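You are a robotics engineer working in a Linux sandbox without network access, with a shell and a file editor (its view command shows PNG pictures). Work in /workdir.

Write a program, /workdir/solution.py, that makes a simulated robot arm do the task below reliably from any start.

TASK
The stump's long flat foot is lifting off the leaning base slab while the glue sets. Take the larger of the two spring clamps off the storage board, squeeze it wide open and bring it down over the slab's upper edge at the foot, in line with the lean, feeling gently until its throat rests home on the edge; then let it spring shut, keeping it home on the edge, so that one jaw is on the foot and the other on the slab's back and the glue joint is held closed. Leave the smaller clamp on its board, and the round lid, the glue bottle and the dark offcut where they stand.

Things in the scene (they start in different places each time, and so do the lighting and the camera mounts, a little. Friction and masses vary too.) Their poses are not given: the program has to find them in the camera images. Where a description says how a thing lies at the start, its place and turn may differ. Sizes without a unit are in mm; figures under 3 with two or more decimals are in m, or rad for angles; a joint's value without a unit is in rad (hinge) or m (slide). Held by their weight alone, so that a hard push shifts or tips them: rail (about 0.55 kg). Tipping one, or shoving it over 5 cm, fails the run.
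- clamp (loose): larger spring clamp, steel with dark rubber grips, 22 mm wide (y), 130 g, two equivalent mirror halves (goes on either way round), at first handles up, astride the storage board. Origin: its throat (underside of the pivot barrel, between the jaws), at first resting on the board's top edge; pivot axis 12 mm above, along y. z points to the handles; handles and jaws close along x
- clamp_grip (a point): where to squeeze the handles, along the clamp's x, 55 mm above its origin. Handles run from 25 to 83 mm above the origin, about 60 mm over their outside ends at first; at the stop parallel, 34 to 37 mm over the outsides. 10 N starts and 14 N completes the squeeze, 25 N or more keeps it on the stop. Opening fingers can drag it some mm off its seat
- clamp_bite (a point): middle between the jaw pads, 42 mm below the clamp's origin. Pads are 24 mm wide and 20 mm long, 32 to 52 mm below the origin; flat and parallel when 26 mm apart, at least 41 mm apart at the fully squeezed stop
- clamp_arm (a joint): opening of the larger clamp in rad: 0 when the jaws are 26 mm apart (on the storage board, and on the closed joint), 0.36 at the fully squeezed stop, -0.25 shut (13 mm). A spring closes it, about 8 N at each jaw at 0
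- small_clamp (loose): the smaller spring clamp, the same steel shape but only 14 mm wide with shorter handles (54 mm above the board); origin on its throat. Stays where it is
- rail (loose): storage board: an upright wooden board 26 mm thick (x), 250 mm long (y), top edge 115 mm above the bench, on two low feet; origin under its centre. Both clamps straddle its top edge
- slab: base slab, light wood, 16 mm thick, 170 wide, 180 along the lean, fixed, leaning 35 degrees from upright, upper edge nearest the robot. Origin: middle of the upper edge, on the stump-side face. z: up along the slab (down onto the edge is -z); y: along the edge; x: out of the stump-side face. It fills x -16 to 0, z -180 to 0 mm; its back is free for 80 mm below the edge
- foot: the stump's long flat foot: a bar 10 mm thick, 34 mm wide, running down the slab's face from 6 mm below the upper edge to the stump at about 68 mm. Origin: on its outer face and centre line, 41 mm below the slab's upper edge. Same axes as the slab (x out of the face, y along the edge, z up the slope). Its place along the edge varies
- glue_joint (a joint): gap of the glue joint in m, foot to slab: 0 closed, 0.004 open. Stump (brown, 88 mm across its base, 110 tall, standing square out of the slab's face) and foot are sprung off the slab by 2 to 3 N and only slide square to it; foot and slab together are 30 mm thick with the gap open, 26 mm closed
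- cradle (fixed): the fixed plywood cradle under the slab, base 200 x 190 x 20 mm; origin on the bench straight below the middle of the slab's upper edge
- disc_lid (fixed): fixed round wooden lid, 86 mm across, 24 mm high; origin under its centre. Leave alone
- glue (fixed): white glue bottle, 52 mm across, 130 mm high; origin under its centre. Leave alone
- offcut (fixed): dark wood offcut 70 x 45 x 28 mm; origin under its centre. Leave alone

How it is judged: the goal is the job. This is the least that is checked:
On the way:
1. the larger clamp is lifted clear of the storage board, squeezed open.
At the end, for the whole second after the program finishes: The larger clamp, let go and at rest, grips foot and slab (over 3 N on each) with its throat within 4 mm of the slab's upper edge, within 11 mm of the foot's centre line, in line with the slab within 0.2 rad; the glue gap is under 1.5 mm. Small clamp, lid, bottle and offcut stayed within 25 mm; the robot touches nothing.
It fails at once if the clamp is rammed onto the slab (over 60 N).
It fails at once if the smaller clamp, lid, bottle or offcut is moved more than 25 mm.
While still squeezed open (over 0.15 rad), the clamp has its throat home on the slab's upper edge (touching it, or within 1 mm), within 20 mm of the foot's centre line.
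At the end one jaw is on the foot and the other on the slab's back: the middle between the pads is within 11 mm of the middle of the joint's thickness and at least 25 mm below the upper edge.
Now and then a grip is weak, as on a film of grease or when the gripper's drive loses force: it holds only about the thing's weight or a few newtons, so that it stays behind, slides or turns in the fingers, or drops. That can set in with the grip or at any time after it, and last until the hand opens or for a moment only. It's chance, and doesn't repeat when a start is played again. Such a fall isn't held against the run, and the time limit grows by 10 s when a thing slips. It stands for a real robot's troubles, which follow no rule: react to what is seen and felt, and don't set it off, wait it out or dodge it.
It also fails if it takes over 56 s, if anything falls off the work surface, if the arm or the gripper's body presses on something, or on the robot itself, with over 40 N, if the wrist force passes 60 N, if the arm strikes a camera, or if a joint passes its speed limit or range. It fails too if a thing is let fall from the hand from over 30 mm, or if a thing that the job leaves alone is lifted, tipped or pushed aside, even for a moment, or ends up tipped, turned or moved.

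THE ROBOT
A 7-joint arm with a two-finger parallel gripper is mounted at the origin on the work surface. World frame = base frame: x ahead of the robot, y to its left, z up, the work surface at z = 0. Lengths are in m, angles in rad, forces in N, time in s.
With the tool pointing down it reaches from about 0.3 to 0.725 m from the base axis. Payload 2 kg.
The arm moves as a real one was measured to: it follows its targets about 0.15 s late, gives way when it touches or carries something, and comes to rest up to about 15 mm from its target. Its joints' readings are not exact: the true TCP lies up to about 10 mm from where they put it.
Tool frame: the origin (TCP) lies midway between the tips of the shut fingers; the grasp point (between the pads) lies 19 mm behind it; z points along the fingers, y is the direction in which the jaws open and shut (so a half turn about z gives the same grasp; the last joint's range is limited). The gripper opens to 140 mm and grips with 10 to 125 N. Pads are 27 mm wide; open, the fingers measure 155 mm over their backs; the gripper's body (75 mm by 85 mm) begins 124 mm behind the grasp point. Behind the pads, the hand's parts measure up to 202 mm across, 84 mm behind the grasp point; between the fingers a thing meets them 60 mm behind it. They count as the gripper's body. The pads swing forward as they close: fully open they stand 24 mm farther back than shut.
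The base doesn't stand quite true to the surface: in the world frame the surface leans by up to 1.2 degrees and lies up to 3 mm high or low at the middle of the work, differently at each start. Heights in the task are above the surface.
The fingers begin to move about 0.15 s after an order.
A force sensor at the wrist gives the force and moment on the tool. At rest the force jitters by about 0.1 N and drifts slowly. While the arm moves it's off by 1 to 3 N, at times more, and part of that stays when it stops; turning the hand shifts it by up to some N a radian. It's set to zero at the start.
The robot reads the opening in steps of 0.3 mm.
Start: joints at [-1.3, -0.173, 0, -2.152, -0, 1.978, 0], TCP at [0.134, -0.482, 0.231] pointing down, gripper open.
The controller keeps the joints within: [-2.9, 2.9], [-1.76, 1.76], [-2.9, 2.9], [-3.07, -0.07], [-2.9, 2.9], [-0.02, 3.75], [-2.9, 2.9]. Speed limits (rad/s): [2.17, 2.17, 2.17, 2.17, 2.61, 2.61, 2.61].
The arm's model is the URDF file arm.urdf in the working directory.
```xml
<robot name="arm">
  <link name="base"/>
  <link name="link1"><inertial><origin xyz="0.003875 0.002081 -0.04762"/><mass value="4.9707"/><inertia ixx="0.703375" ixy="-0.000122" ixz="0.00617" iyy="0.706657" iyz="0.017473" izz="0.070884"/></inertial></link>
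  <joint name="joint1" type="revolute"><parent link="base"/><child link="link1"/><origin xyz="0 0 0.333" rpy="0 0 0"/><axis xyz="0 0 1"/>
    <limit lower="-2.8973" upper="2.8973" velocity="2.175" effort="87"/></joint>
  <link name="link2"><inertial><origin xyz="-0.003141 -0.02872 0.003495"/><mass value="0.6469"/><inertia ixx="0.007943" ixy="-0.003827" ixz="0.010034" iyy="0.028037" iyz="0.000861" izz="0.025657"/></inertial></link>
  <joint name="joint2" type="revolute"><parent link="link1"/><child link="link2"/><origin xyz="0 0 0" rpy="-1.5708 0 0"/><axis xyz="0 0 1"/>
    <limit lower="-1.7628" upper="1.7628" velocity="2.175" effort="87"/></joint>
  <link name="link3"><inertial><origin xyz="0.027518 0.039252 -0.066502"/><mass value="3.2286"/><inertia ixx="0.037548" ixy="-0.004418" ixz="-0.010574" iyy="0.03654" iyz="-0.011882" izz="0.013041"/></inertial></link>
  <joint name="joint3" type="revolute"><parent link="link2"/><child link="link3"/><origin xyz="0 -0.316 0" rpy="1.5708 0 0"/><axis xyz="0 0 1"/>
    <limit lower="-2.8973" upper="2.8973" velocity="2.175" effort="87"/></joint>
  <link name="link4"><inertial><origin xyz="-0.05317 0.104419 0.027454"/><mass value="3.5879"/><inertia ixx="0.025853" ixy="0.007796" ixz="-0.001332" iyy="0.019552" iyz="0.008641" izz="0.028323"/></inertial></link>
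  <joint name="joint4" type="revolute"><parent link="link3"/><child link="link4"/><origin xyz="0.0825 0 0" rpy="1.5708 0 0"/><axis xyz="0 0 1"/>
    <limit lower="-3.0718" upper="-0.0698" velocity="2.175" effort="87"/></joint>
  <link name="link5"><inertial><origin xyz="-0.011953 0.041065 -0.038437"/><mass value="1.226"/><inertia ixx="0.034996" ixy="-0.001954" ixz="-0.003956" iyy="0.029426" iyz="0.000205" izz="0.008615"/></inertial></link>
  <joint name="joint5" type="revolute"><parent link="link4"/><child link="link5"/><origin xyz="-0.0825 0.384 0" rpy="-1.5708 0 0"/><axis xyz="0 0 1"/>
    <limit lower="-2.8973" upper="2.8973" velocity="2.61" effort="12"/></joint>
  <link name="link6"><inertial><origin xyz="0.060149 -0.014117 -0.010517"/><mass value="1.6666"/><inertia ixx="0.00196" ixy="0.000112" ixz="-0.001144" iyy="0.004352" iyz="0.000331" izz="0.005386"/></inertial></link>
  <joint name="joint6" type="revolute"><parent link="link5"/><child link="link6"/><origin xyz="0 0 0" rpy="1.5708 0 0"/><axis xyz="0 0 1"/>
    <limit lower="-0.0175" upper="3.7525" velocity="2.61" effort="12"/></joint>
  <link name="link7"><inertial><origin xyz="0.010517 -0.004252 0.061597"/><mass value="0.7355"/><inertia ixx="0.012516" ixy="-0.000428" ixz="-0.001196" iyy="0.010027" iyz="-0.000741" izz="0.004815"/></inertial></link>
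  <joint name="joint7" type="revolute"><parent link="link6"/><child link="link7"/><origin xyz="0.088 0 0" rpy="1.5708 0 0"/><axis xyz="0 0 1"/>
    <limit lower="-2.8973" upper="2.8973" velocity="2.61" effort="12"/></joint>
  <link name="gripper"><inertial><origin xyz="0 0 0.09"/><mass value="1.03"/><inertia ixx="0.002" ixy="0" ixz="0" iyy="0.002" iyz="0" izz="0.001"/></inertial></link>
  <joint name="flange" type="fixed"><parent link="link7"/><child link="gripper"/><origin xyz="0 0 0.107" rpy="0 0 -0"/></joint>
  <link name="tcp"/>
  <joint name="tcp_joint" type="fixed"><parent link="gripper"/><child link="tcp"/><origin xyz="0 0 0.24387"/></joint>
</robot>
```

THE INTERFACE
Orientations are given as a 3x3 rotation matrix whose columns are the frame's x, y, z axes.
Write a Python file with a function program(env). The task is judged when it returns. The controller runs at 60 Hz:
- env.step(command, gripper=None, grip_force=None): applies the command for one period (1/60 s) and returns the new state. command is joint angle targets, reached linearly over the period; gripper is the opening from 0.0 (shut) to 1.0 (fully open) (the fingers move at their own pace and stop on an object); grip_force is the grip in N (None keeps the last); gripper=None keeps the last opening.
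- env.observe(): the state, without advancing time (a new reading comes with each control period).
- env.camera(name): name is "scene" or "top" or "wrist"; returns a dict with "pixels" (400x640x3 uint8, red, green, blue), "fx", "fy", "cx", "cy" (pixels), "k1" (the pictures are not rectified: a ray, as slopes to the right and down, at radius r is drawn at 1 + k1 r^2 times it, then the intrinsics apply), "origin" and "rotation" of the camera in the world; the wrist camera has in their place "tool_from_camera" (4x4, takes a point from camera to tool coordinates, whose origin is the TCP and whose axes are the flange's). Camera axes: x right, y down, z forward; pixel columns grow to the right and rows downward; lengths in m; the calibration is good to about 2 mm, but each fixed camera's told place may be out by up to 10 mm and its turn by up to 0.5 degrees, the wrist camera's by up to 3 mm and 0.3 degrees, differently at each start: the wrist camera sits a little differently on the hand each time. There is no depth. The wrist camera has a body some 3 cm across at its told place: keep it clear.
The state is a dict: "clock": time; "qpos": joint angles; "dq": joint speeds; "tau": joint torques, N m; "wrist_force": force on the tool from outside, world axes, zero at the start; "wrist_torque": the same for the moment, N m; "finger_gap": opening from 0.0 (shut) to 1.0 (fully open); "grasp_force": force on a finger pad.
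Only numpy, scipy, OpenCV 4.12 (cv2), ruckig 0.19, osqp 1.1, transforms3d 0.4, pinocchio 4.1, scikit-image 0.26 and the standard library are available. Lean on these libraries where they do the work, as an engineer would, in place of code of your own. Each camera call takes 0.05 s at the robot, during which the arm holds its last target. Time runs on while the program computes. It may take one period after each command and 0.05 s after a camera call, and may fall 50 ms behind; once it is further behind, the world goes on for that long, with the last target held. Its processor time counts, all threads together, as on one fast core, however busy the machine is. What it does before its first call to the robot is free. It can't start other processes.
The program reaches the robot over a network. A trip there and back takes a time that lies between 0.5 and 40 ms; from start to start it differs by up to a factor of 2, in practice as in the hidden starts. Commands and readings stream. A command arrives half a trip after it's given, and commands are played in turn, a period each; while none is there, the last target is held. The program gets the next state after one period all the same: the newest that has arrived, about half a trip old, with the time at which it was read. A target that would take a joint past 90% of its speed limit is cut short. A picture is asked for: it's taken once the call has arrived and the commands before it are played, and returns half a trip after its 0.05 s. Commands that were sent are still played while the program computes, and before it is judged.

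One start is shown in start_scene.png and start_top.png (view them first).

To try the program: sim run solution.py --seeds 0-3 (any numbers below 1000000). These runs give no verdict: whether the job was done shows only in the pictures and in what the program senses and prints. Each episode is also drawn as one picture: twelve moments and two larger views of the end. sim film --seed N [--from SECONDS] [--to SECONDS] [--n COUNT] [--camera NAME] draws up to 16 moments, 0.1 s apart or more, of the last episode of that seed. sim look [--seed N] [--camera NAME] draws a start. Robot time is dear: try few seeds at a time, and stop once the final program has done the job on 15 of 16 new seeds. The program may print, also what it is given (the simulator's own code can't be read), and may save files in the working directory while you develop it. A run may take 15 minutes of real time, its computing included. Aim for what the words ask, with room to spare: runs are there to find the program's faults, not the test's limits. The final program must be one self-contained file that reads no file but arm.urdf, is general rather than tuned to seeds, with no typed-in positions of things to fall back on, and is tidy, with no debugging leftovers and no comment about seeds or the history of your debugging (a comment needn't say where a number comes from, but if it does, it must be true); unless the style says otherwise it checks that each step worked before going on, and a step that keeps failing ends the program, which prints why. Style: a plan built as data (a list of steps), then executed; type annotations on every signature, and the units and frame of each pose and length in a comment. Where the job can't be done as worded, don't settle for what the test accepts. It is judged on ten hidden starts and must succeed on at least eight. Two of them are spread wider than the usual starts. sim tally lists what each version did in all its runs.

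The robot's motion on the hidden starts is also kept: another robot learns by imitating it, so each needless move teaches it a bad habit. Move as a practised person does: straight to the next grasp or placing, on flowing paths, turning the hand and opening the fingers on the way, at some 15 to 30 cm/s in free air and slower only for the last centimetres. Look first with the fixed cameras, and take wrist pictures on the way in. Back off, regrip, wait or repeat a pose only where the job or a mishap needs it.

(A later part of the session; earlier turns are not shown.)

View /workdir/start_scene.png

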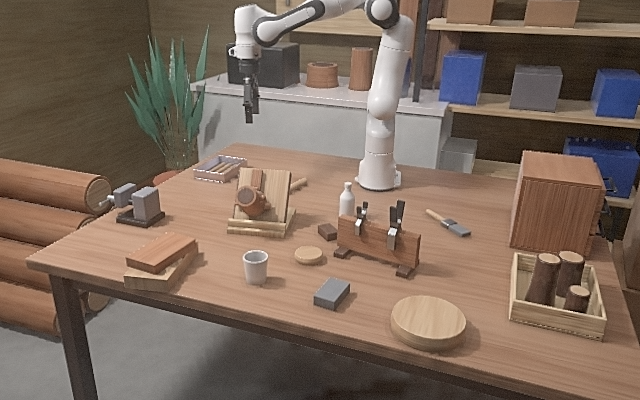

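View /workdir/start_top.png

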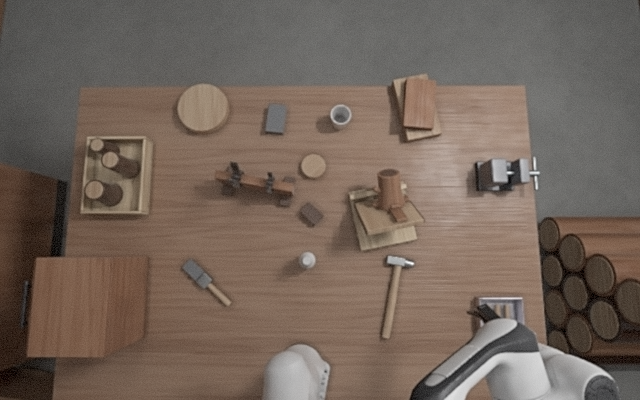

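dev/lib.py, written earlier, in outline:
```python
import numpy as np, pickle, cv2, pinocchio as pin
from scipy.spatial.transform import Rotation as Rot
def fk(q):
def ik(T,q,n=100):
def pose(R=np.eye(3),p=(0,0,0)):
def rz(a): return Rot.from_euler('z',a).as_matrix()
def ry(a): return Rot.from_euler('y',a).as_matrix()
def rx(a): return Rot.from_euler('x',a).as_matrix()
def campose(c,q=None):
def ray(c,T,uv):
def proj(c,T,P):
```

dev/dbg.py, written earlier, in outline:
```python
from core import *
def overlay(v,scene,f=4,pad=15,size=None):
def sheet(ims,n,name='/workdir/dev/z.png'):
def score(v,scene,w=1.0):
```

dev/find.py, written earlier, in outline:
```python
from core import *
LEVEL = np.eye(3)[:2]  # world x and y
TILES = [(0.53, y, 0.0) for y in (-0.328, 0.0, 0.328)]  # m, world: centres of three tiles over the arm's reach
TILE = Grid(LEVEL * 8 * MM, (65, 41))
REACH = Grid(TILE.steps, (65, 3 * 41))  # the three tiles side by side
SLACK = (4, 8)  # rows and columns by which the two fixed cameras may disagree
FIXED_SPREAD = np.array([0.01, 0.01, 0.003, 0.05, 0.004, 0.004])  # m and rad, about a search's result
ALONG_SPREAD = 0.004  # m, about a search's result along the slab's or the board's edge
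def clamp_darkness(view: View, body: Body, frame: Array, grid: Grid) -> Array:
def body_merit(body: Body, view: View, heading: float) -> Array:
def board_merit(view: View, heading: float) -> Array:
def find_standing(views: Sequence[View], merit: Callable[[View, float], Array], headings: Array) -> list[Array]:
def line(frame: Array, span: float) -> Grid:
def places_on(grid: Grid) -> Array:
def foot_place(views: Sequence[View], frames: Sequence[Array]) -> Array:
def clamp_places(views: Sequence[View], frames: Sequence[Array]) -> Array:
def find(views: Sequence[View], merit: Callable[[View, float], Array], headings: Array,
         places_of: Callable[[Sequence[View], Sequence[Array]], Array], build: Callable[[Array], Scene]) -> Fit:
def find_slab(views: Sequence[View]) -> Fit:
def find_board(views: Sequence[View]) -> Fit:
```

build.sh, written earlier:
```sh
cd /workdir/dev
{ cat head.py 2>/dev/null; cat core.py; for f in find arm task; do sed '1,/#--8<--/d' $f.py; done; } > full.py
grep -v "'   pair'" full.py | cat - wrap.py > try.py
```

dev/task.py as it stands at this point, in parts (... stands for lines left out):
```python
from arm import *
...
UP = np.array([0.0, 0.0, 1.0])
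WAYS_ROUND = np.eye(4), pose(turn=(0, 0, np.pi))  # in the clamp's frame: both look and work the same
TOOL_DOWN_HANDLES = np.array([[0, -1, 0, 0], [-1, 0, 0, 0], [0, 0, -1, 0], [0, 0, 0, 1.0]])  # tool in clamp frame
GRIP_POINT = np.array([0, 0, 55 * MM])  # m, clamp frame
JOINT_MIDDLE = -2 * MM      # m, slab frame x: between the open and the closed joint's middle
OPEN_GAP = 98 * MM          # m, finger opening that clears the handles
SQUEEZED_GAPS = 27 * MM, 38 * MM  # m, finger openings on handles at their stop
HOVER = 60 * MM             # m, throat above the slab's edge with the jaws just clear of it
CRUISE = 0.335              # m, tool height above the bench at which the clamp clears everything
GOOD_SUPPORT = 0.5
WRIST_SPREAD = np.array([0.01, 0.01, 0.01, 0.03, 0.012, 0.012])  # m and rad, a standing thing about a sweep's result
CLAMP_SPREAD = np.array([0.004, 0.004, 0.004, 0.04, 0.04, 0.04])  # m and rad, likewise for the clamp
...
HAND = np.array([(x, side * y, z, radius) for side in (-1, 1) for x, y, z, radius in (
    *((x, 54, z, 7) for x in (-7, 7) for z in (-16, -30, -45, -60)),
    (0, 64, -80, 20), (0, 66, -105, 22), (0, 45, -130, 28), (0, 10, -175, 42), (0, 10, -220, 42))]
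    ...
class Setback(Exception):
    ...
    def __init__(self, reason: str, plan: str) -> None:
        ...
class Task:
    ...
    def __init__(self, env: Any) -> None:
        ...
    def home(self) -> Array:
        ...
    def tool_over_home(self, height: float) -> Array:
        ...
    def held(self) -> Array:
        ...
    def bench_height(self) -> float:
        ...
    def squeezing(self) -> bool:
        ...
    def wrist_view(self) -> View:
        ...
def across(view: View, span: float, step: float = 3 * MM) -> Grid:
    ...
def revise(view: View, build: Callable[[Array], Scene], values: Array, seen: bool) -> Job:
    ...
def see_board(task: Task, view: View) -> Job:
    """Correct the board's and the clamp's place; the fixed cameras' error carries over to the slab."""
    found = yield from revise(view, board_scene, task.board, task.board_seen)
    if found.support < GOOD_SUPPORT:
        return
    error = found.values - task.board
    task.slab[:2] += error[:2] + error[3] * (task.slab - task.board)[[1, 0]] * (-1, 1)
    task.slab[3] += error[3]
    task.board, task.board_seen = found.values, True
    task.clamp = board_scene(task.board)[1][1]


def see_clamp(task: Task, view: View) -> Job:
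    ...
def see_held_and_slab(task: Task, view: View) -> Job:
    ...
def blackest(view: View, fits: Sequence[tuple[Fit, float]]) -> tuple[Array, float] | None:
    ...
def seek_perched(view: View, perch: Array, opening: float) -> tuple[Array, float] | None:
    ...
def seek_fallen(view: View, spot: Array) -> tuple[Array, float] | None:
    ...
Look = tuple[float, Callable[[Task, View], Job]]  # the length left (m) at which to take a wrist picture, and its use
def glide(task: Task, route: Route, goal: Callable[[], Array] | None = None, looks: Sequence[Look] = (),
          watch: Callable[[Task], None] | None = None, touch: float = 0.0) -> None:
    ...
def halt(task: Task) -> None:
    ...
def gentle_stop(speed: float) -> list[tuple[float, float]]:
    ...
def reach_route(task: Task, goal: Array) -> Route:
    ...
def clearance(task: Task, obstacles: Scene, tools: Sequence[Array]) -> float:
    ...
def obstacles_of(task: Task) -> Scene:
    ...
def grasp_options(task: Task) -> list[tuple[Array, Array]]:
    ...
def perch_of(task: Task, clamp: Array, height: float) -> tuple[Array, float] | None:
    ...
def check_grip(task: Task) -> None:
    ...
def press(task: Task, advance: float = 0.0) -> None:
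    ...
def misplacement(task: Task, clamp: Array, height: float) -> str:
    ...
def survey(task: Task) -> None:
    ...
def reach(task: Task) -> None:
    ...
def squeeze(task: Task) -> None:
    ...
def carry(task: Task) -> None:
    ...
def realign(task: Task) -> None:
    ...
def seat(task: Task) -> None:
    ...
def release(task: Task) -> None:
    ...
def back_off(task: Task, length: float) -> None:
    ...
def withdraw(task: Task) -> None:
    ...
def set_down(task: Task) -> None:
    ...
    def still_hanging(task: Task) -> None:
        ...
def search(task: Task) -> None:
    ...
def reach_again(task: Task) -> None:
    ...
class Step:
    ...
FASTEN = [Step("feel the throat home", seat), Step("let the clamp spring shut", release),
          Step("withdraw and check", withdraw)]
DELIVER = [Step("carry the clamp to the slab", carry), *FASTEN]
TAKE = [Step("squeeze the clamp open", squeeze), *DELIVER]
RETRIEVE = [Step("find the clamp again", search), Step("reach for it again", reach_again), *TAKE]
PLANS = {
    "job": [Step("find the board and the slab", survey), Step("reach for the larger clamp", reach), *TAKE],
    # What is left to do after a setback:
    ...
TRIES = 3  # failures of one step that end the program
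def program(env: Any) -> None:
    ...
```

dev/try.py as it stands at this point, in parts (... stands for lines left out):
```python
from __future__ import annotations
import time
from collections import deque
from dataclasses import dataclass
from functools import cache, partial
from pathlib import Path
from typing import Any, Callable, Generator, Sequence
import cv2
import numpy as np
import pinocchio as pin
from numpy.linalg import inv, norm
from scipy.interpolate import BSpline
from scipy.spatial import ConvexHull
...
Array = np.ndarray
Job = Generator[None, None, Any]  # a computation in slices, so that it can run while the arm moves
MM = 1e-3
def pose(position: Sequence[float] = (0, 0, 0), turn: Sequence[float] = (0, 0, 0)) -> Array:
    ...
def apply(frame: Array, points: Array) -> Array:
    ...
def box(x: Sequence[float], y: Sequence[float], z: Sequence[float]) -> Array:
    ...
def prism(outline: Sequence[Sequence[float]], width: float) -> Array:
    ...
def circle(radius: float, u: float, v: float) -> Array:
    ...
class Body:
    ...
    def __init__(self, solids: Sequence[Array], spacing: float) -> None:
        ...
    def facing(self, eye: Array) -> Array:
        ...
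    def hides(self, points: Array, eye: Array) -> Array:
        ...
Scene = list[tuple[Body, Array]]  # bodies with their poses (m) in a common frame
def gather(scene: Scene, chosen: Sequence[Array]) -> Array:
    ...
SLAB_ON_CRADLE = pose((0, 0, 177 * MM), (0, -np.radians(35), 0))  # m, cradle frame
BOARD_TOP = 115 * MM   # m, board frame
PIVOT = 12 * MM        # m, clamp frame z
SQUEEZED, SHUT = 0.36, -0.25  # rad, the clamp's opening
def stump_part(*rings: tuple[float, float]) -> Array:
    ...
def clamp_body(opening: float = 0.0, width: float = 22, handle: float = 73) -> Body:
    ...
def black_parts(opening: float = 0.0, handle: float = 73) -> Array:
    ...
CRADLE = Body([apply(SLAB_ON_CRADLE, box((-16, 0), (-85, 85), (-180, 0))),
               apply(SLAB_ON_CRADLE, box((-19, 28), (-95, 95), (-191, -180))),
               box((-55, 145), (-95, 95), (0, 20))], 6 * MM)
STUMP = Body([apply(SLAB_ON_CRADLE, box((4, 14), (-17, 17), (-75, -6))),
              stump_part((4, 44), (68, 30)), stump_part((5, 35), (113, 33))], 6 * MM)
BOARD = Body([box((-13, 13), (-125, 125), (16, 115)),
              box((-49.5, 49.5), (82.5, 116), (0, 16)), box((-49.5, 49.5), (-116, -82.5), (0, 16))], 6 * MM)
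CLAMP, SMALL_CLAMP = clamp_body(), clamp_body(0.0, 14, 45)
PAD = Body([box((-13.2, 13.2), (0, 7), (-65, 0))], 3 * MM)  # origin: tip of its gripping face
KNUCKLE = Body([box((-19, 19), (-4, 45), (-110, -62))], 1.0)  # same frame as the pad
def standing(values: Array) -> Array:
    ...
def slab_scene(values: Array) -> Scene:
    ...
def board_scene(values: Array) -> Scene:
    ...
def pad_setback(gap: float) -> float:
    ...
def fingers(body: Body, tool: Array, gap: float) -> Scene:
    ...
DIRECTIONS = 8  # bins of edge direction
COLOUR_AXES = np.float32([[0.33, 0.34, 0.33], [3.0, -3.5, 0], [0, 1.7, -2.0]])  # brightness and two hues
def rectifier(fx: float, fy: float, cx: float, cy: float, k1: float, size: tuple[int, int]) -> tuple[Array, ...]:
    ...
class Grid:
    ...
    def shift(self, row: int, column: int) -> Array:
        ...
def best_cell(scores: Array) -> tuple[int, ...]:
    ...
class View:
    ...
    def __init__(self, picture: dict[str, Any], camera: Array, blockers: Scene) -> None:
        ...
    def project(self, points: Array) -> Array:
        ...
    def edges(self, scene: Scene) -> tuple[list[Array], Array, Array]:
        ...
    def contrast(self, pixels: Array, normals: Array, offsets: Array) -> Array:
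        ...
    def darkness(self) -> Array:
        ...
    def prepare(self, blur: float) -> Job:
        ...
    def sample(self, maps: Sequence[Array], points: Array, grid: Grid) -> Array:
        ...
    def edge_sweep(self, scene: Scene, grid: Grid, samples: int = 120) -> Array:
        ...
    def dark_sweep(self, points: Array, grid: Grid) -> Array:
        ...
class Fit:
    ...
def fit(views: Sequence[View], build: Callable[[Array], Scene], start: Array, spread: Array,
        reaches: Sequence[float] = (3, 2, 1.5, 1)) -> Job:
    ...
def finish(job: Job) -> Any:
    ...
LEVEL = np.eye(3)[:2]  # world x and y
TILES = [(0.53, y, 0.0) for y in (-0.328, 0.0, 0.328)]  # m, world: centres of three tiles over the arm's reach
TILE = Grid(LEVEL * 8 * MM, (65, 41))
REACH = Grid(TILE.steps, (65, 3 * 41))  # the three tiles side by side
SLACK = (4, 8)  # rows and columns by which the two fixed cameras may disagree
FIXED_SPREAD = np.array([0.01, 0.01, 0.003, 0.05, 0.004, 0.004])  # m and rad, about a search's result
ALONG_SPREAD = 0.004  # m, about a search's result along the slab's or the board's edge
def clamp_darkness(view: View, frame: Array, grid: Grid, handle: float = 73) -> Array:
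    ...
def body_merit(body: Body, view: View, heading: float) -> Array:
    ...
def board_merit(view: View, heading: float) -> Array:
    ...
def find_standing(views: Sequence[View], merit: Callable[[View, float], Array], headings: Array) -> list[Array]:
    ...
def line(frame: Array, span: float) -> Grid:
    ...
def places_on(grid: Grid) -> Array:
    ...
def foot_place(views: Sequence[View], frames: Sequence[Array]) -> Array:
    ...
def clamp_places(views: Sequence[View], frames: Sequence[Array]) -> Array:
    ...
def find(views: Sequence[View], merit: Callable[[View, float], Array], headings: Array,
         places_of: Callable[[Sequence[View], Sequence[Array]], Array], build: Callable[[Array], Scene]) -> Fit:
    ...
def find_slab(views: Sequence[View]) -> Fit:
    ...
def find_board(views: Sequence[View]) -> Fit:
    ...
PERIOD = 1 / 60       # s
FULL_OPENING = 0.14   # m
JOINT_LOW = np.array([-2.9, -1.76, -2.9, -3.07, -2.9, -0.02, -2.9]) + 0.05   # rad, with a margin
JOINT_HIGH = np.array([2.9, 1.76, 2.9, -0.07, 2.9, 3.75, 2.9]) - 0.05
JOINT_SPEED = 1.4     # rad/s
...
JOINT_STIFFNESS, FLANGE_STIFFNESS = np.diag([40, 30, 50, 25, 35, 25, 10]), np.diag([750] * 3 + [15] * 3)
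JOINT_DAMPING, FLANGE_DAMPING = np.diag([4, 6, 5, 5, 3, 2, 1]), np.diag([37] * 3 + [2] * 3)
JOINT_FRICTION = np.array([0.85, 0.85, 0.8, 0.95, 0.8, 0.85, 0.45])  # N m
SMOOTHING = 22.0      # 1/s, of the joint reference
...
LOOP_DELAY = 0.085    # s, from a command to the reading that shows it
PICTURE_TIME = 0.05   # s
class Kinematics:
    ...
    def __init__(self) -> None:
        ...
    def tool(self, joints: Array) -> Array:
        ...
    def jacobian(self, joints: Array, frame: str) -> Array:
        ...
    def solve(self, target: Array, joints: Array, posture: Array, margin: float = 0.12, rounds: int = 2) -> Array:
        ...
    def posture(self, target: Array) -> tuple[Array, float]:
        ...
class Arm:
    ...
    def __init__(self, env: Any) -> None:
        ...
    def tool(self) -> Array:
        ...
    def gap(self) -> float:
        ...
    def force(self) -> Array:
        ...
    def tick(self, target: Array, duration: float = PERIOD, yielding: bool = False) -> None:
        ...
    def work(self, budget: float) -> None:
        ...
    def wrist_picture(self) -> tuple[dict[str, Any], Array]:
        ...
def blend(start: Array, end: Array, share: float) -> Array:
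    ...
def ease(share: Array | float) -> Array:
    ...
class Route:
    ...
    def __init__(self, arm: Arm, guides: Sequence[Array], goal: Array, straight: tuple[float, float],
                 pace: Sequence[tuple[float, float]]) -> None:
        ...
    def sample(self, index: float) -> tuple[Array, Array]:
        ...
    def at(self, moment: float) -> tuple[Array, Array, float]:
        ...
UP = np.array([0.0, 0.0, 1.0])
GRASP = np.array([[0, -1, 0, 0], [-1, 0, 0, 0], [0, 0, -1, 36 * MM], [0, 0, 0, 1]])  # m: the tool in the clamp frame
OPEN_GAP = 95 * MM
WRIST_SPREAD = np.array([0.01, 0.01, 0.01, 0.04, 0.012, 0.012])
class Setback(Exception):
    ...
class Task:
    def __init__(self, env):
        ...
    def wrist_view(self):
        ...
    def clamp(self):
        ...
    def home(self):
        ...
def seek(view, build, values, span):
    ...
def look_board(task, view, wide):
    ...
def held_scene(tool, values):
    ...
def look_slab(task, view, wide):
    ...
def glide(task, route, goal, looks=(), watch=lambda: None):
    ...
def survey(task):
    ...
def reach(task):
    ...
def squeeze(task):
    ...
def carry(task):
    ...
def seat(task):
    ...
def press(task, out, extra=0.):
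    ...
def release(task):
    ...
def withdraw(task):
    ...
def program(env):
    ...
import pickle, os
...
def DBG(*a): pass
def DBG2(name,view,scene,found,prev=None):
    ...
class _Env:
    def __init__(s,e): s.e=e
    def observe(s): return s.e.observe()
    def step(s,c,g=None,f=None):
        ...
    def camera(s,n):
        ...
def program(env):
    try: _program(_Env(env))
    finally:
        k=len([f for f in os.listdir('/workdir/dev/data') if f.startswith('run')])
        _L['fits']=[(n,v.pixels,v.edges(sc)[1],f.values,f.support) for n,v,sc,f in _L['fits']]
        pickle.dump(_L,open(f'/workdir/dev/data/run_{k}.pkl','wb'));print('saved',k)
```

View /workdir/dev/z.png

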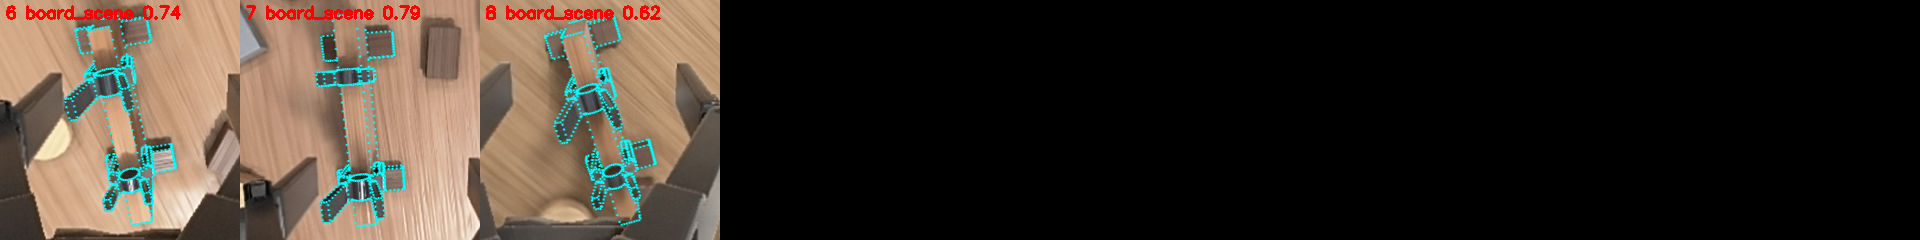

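```bash
cd /workdir/dev; sed -i 's/(task.slab - task.board)\[\[1, 0\]\]/(task.slab[1::-1] - task.board[1::-1])/' task.py; wc -l core.py find.py arm.py task.py; sh build.sh; cd ..; sim run dev/try.py --seeds 2
```

```text
  381 core.py
  108 find.py
  205 arm.py
  526 task.py
 1220 total
seed 2: ran (14.08 s, 0.53 s of it while the program computed)
  peaks (forces smoothed over 0.04 s; joint_speed as a share of its limit): {'wrist_N': 10.8, 'joint_speed': 0.51}
  printed:
       3.15 board_scene 0.74 [ 0.6421 -0.1277 -0.0019] d [  3.7 -17.9  -1.9 -22.4   0.  -16.9   0.8   0.4]
       3.62 board_scene 0.71 [ 0.6411 -0.1253  0.0001] d [-1.   2.4  2.  -2.1 -0.5  1.5 -0.1 -0.6]
       5.04 squeeze [-0.1 -0.   0.   0.4  0.2  3.2] F [-0.3  0.  -1. ] gap 31.8
       7.60 clamp0.36 0.75 [0.4081 0.1623 0.3029] d [-1.6  2.4  3.6  6.8 19.5 -8.3]
       7.70 slab_scene 0.77 [0.4471 0.2187 0.0107] d [ -1.8  10.4  10.7   9.9  28.9 -18.7   0.6]
       8.16 clamp0.36 0.75 [0.3792 0.2228 0.2722] d [-0.1 -0.3  0.6  5.  -2.1  8.9]
       8.21 slab_scene 0.76 [0.4455 0.2222 0.009 ] d [ -1.6   3.5  -1.7   3.2  10.5 -19.9   0.3]
       10.31 clamp0.36 0.69 [0.4336 0.2203 0.1882] d [-0.5 -0.6  1.2  1.7  6.6  6.6]
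       10.34 slab_scene 0.73 [0.4397 0.2232 0.008 ] d [-5.8  1.  -1.   8.3 -6.3 21.6 -0.4]
       10.34 seat [  1.7  -1.    4.2   1.5 -15.7  -3.9] F [-3.6 -2.3 10.7] gap 31.8
       11.34 release [  3.7   0.3  -6.7   7.5 -21.2  -2.5] F [0.3 0.1 1.7] gap 72.6
       12.66 clamp0.00 0.78 [0.4336 0.2207 0.1874] d [ -0.7  -2.3 -58.7 -34.3  36.4   4.4]
       final [  1.1  -0.7   3.6 -24.6  15.   -0.5]
    12.7 s: the clamp is on the joint.
    saved 9
seed 2 drawn, picture: /workdir/pics/film_28_2.png
1 run
```

```bash
cd /workdir/dev; export OMP_NUM_THREADS=1 OPENBLAS_NUM_THREADS=1; cat > ev.py <<'E'
import lib,pickle,sys
from dbg import *
from find import *
ims=[]
def fin(x): 
    sc=slab_scene(x[:7]);sc[1]=(STUMP,sc[1][1]@SLAB_ON_CRADLE@pose((-.004,0,0))@inv(SLAB_ON_CRADLE))
    return sc+[(CLAMP,slab_scene(x[:7])[1][1]@SLAB_ON_CRADLE@pose((-.003,x[7],x[8]),(x[9],0,0)))]
for k in sys.argv[1:]:
    L=pickle.load(open(f'data/run_{k}.pkl','rb'));c=L['pics'][-1][1];v=View(c,lib.campose(c),[]);x=L['end']['slab']
    f=finish(seek(v,slab_scene,[x+np.eye(7)[3]*t for t in(-.03,0,.03)],Grid(v.camera[:3,:2].T*.003,(31,31)),np.array([.01,.01,.01,.02,.01,.01,.001])))
    sp=np.array([.003,.003,.003,.01,.005,.005,.001,.005,.005,.05])
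    g=max((finish(fit(v,fin,np.r_[f.values,dy,dz,0],sp,(2,1.5,1,1))) for dy in(-.006,0,.006) for dz in(0,.005,.01)),key=lambda f:f.support)
    print(k,'beside %.1f mm  above %.1f mm  lean %.3f  support %.2f'%(g.values[7]*1e3,g.values[8]*1e3,g.values[9],g.support))
    p=v.project(fin(g.values)[2][1][:3,3]);im=cv2.resize(v.pixels[int(p[1])-34:int(p[1])+34,int(p[0])-34:int(p[0])+34],(240,240),interpolation=cv2.INTER_CUBIC)[...,::-1].copy()
    cv2.putText(im,k,(5,18),0,.6,(0,0,255),2);w=[a for a in L['pics'] if a[0]=='wrist'][-1][1]['pixels']
    ims+=[im,cv2.resize(w[130:270,240:380],(240,240),interpolation=cv2.INTER_CUBIC)[...,::-1]]
sheet(ims,8)
E
cd ..; for s in 5 11 0; do sim run dev/try.py --seeds $s; done; cd dev; python3 ev.py 9 10 11 12
```

View /workdir/dev/z.png

```text
seed 5: ran (34.61 s, 0.99 s of it while the program computed)
  peaks (forces smoothed over 0.04 s; joint_speed as a share of its limit): {'wrist_N': 17.6, 'joint_speed': 0.53}
  printed:
       4.22 board_scene 0.79 [0.6421 0.1843 0.0089] d [ 12.   -4.7   8.9 -27.5   2.7 -21.2  -0.6   1.3]
       4.68 board_scene 0.70 [0.6404 0.1871 0.0081] d [-1.7  2.8 -0.8  1.1  6.6 -1.7  1.7  1.8]
       6.13 squeeze [ 0.4  0.   0.   0.2 -1.3  3.3] F [-0.1 -0.1 -0.6] gap 31.8
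       8.70 clamp0.36 0.77 [ 0.4321 -0.0471  0.2982] d [-2.4  3.1 -0.8 -1.8 24.4 -5.4]
       8.80 slab_scene 0.75 [ 0.471  -0.1256 -0.0011] d [-0.9 -8.7 -1.1  1.2 11.2 -1.7  2.4]
       9.28 clamp0.36 0.74 [ 0.4064 -0.1149  0.2621] d [ 0.3  0.4 -1.6 -6.3 -1.   0.6]
       9.32 slab_scene 0.75 [ 0.4693 -0.1235 -0.001 ] d [-1.7  2.   0.   1.   3.8  6.7  0.6]
       11.62 clamp0.36 0.72 [ 0.4671 -0.1182  0.1736] d [-0.8 -0.1  1.1  7.3  8.   1.7]
       11.67 slab_scene 0.73 [ 0.4717 -0.1196 -0.0001] d [ 2.4  3.9  0.9  3.7 -1.6 -4.5 -0.2]
       11.67 seat [-3.6 -4.5  0.   7.6 12.9 -4.2] F [-5.   1.8 12.8] gap 31.8
       12.68 release [ -1.3  -5.9 -10.5  -0.5   4.2  -5.8] F [ 0.7 -0.7  1.1] gap 73.3
       14.00 clamp0.00 0.74 [ 0.4675 -0.1209  0.1755] d [  0.6  -0.8 -57.8  11.4   1.    5.5]
       14.00 clamp0.00 0.74 [ 0.4674 -0.121   0.1755] d [  0.6  -0.8 -57.7  11.4   1.7   6.7]
    14.1 s, withdraw and check: the throat is 1 mm above the edge, -7 mm beside the foot's line, and the clamp leans 0.01 rad
       15.94 clamp0.00 0.74 [ 0.4668 -0.1216  0.1753] d [  1.8  -2.4 -78.8  10.9   4.6   2.1]
       16.36 clamp0.00 0.73 [ 0.4662 -0.1218  0.1752] d [  1.8  -2.6 -77.9  10.5   6.6   0.3]
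       17.91 squeeze [ 1.7  0.   0.  -2.1 -5.3  0.7] F [-0.1 -0.8 -1.5] gap 31.8
       19.00 clamp0.36 0.74 [ 0.4319 -0.1168  0.2203] d [-0.7  3.6 -2.4 12.1  3.9  0.9]
       19.03 slab_scene 0.75 [ 0.4717 -0.1225 -0.0003] d [-0.  -2.9 -0.2  3.6  1.6  1.3 -0.5]
       21.12 clamp0.36 0.73 [ 0.471  -0.1179  0.1734] d [ 0.1  0.1 -0.1 -1.4 -0.9  2.1]
       21.18 slab_scene 0.75 [ 0.473  -0.1197  0.0009] d [ 1.4  2.8  1.2 -0.8 -3.5 -2.9 -0.1]
       21.18 seat [-2.1 -3.9 -2.6  3.7  3.4 -2.2] F [-4.1  0.8 10.6] gap 31.8
       22.19 release [  0.3  -5.2 -13.3  -4.3  -4.6  -4.6] F [0.9 0.3 1.1] gap 73.3
       23.51 clamp0.00 0.74 [ 0.4697 -0.1212  0.1763] d [ -2.3  -2.1 -55.6  15.9  17.6   5.9]
       23.51 clamp0.00 0.74 [ 0.4694 -0.1212  0.1766] d [ -2.3  -2.2 -55.2  16.8  17.3   7.7]
    23.6 s, withdraw and check: the throat is 1 mm above the edge, -7 mm beside the foot's line, and the clamp leans 0.02 rad
       25.47 clamp0.00 0.74 [ 0.4694 -0.1218  0.176 ] d [ -1.   -3.9 -78.8  15.5  19.    0.8]
       25.92 clamp0.00 0.75 [ 0.4693 -0.1218  0.1763] d [ -0.5  -3.9 -77.5  12.4  13.4  -6.8]
       27.40 squeeze [ 0.3  0.   0.  -2.2 -3.   1.6] F [-0.6 -0.2 -1. ] gap 32.1
       28.51 clamp0.36 0.74 [ 0.4339 -0.117   0.2215] d [-1.6  3.5 -2.7  6.6 18.2 -3.9]
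       28.56 slab_scene 0.75 [ 0.4718 -0.1224 -0.0004] d [-1.3 -2.7 -1.3  0.3  2.4  2.5  0.1]
       30.72 clamp0.36 0.73 [ 0.4669 -0.1193  0.1767] d [-1.2 -1.4  6.4 13.   7.6  3.3]
       30.77 slab_scene 0.75 [ 0.473  -0.1194  0.0005] d [ 1.2  3.   0.9  1.9  2.6 -3.6  0.1]
       30.77 seat [-3.1 -4.9  2.7 12.2 12.  -0.5] F [-3.7  1.1  9.9] gap 32.1
       31.78 release [-1.  -6.  -8.1  3.4  4.9 -2.1] F [ 1.  -0.5  1. ] gap 73.6
       33.10 clamp0.00 0.76 [ 0.4683 -0.1212  0.1764] d [ -0.4  -1.7 -59.8   5.4  10.6   4.1]
       final [-2.2 -6.8  1.6  8.9 16.2  4.9]
    33.2 s: the clamp is on the joint.
    saved 10
seed 5 drawn, picture: /workdir/pics/film_29_5.png
1 run
seed 11: ran (13.49 s, 0.52 s of it while the program computed)
  peaks (forces smoothed over 0.04 s; joint_speed as a share of its limit): {'wrist_N': 8.32, 'joint_speed': 0.51}
  printed:
       2.72 board_scene 0.62 [ 0.4836 -0.142  -0.    ] d [ 14.2  -7.1  -0.  -10.2  -4.4 -18.5   3.2   0. ]
       3.17 board_scene 0.76 [ 0.4855 -0.1426 -0.0017] d [  1.9  -0.6  -1.7 -22.5  -2.9  -3.8  -1.6  -0.1]
       4.59 squeeze [ 0.   0.   0.   2.  -0.3  2.2] F [-0.1  0.  -0.6] gap 31.8
       7.17 clamp0.36 0.73 [0.3449 0.2173 0.3033] d [-2.1  2.4  4.   0.4 24.4  6.9]
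       7.27 slab_scene 0.70 [0.4041 0.2959 0.0018] d [ -0.8  18.2   1.8  18.8  10.2 -26.3  -1.6]
       7.74 clamp0.36 0.72 [0.3341 0.2946 0.2662] d [ 0.2 -0.3  0.6  4.9 -6.6 -7.5]
       7.79 slab_scene 0.72 [ 0.4016  0.2997 -0.003 ] d [-2.4  3.8 -4.8 11.7 15.3  0.5 -0. ]
       9.72 clamp0.36 0.74 [0.3888 0.2905 0.1796] d [-0.3 -0.6  2.   3.5  5.2  6.1]
       9.78 slab_scene 0.74 [ 0.3961  0.2983 -0.0016] d [-5.5 -1.3  1.4  3.2 -6.6  4.6 -0. ]
       9.78 seat [ 2.7  1.1  5.   6.  -0.3 -0.7] F [-1.2 -2.   8.7] gap 31.8
       10.76 release [ 5.3  3.7 -6.6 11.4 -6.5  1.4] F [0.6 0.3 0.9] gap 72.0
       12.07 clamp0.00 0.75 [0.3874 0.2923 0.178 ] d [ -3.3  -1.6 -57.5 -28.6  10.2   4.4]
       final [  0.4   2.7   4.6 -16.1   3.6   2.7]
    12.1 s: the clamp is on the joint.
    saved 11
seed 11 drawn, picture: /workdir/pics/film_30_11.png
1 run
seed 0: ran (14.62 s, 0.53 s of it while the program computed)
  peaks (forces smoothed over 0.04 s; joint_speed as a share of its limit): {'wrist_N': 8.99, 'joint_speed': 0.53}
  printed:
       3.11 board_scene 0.75 [ 0.6464 -0.3008  0.0072] d [  0.4 -14.    7.2 -17.8 -21.7  -3.    0.4   1.2]
       3.58 board_scene 0.75 [ 0.6474 -0.2982  0.006 ] d [ 1.   2.6 -1.3  0.9 -2.4 -1.1  0.4  0.2]
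       5.01 squeeze [ 0.   0.   0.   2.1 -0.5  1.7] F [ 0.1  0.1 -0.7] gap 31.6
       7.75 clamp0.36 0.74 [0.4292 0.1259 0.3032] d [-1.   3.7  1.7  7.4 13.  -8.5]
       7.85 slab_scene 0.77 [0.4676 0.1785 0.0142] d [  2.7  10.4  14.2  10.4  20.  -25.2   2.4]
       8.32 clamp0.36 0.74 [0.4029 0.1979 0.2725] d [-0.6 -0.8 -3.3  0.7  4.6  6.1]
       8.38 slab_scene 0.74 [0.4644 0.1815 0.014 ] d [-3.2  3.  -0.3  0.8  6.5  7.5  0.1]
       10.73 clamp0.36 0.71 [0.4603 0.1935 0.1913] d [  0.4   1.1   3.9 -10.   -4.7   2.9]
       10.78 slab_scene 0.67 [0.4606 0.1827 0.0098] d [-3.8  1.2 -4.2  5.8 -2.6  3.1 -0.7]
       10.90 seat [-6.3  0.3  2.5 -8.   2.9 -2.1] F [1.  0.9 7.7] gap 31.6
       11.88 release [ -7.9  -0.5  -9.2 -11.3   7.5  -1.6] F [-0.4  0.1  1.3] gap 71.8
       13.20 clamp0.00 0.70 [0.4566 0.1942 0.1903] d [  7.5   1.5 -55.5  12.7  -9.9   3.3]
       final [-1.4  0.6  4.4 -0.8 -1.2 -0.6]
    13.3 s: the clamp is on the joint.
    saved 12
seed 0 drawn, picture: /workdir/pics/film_31_0.png
1 run
9 beside -0.1 mm  above 0.4 mm  lean -0.042  support 0.72
10 beside -3.2 mm  above 1.2 mm  lean 0.005  support 0.74
11 beside 2.1 mm  above 2.3 mm  lean -0.032  support 0.72
12 beside 2.3 mm  above 1.2 mm  lean -0.030  support 0.73
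```

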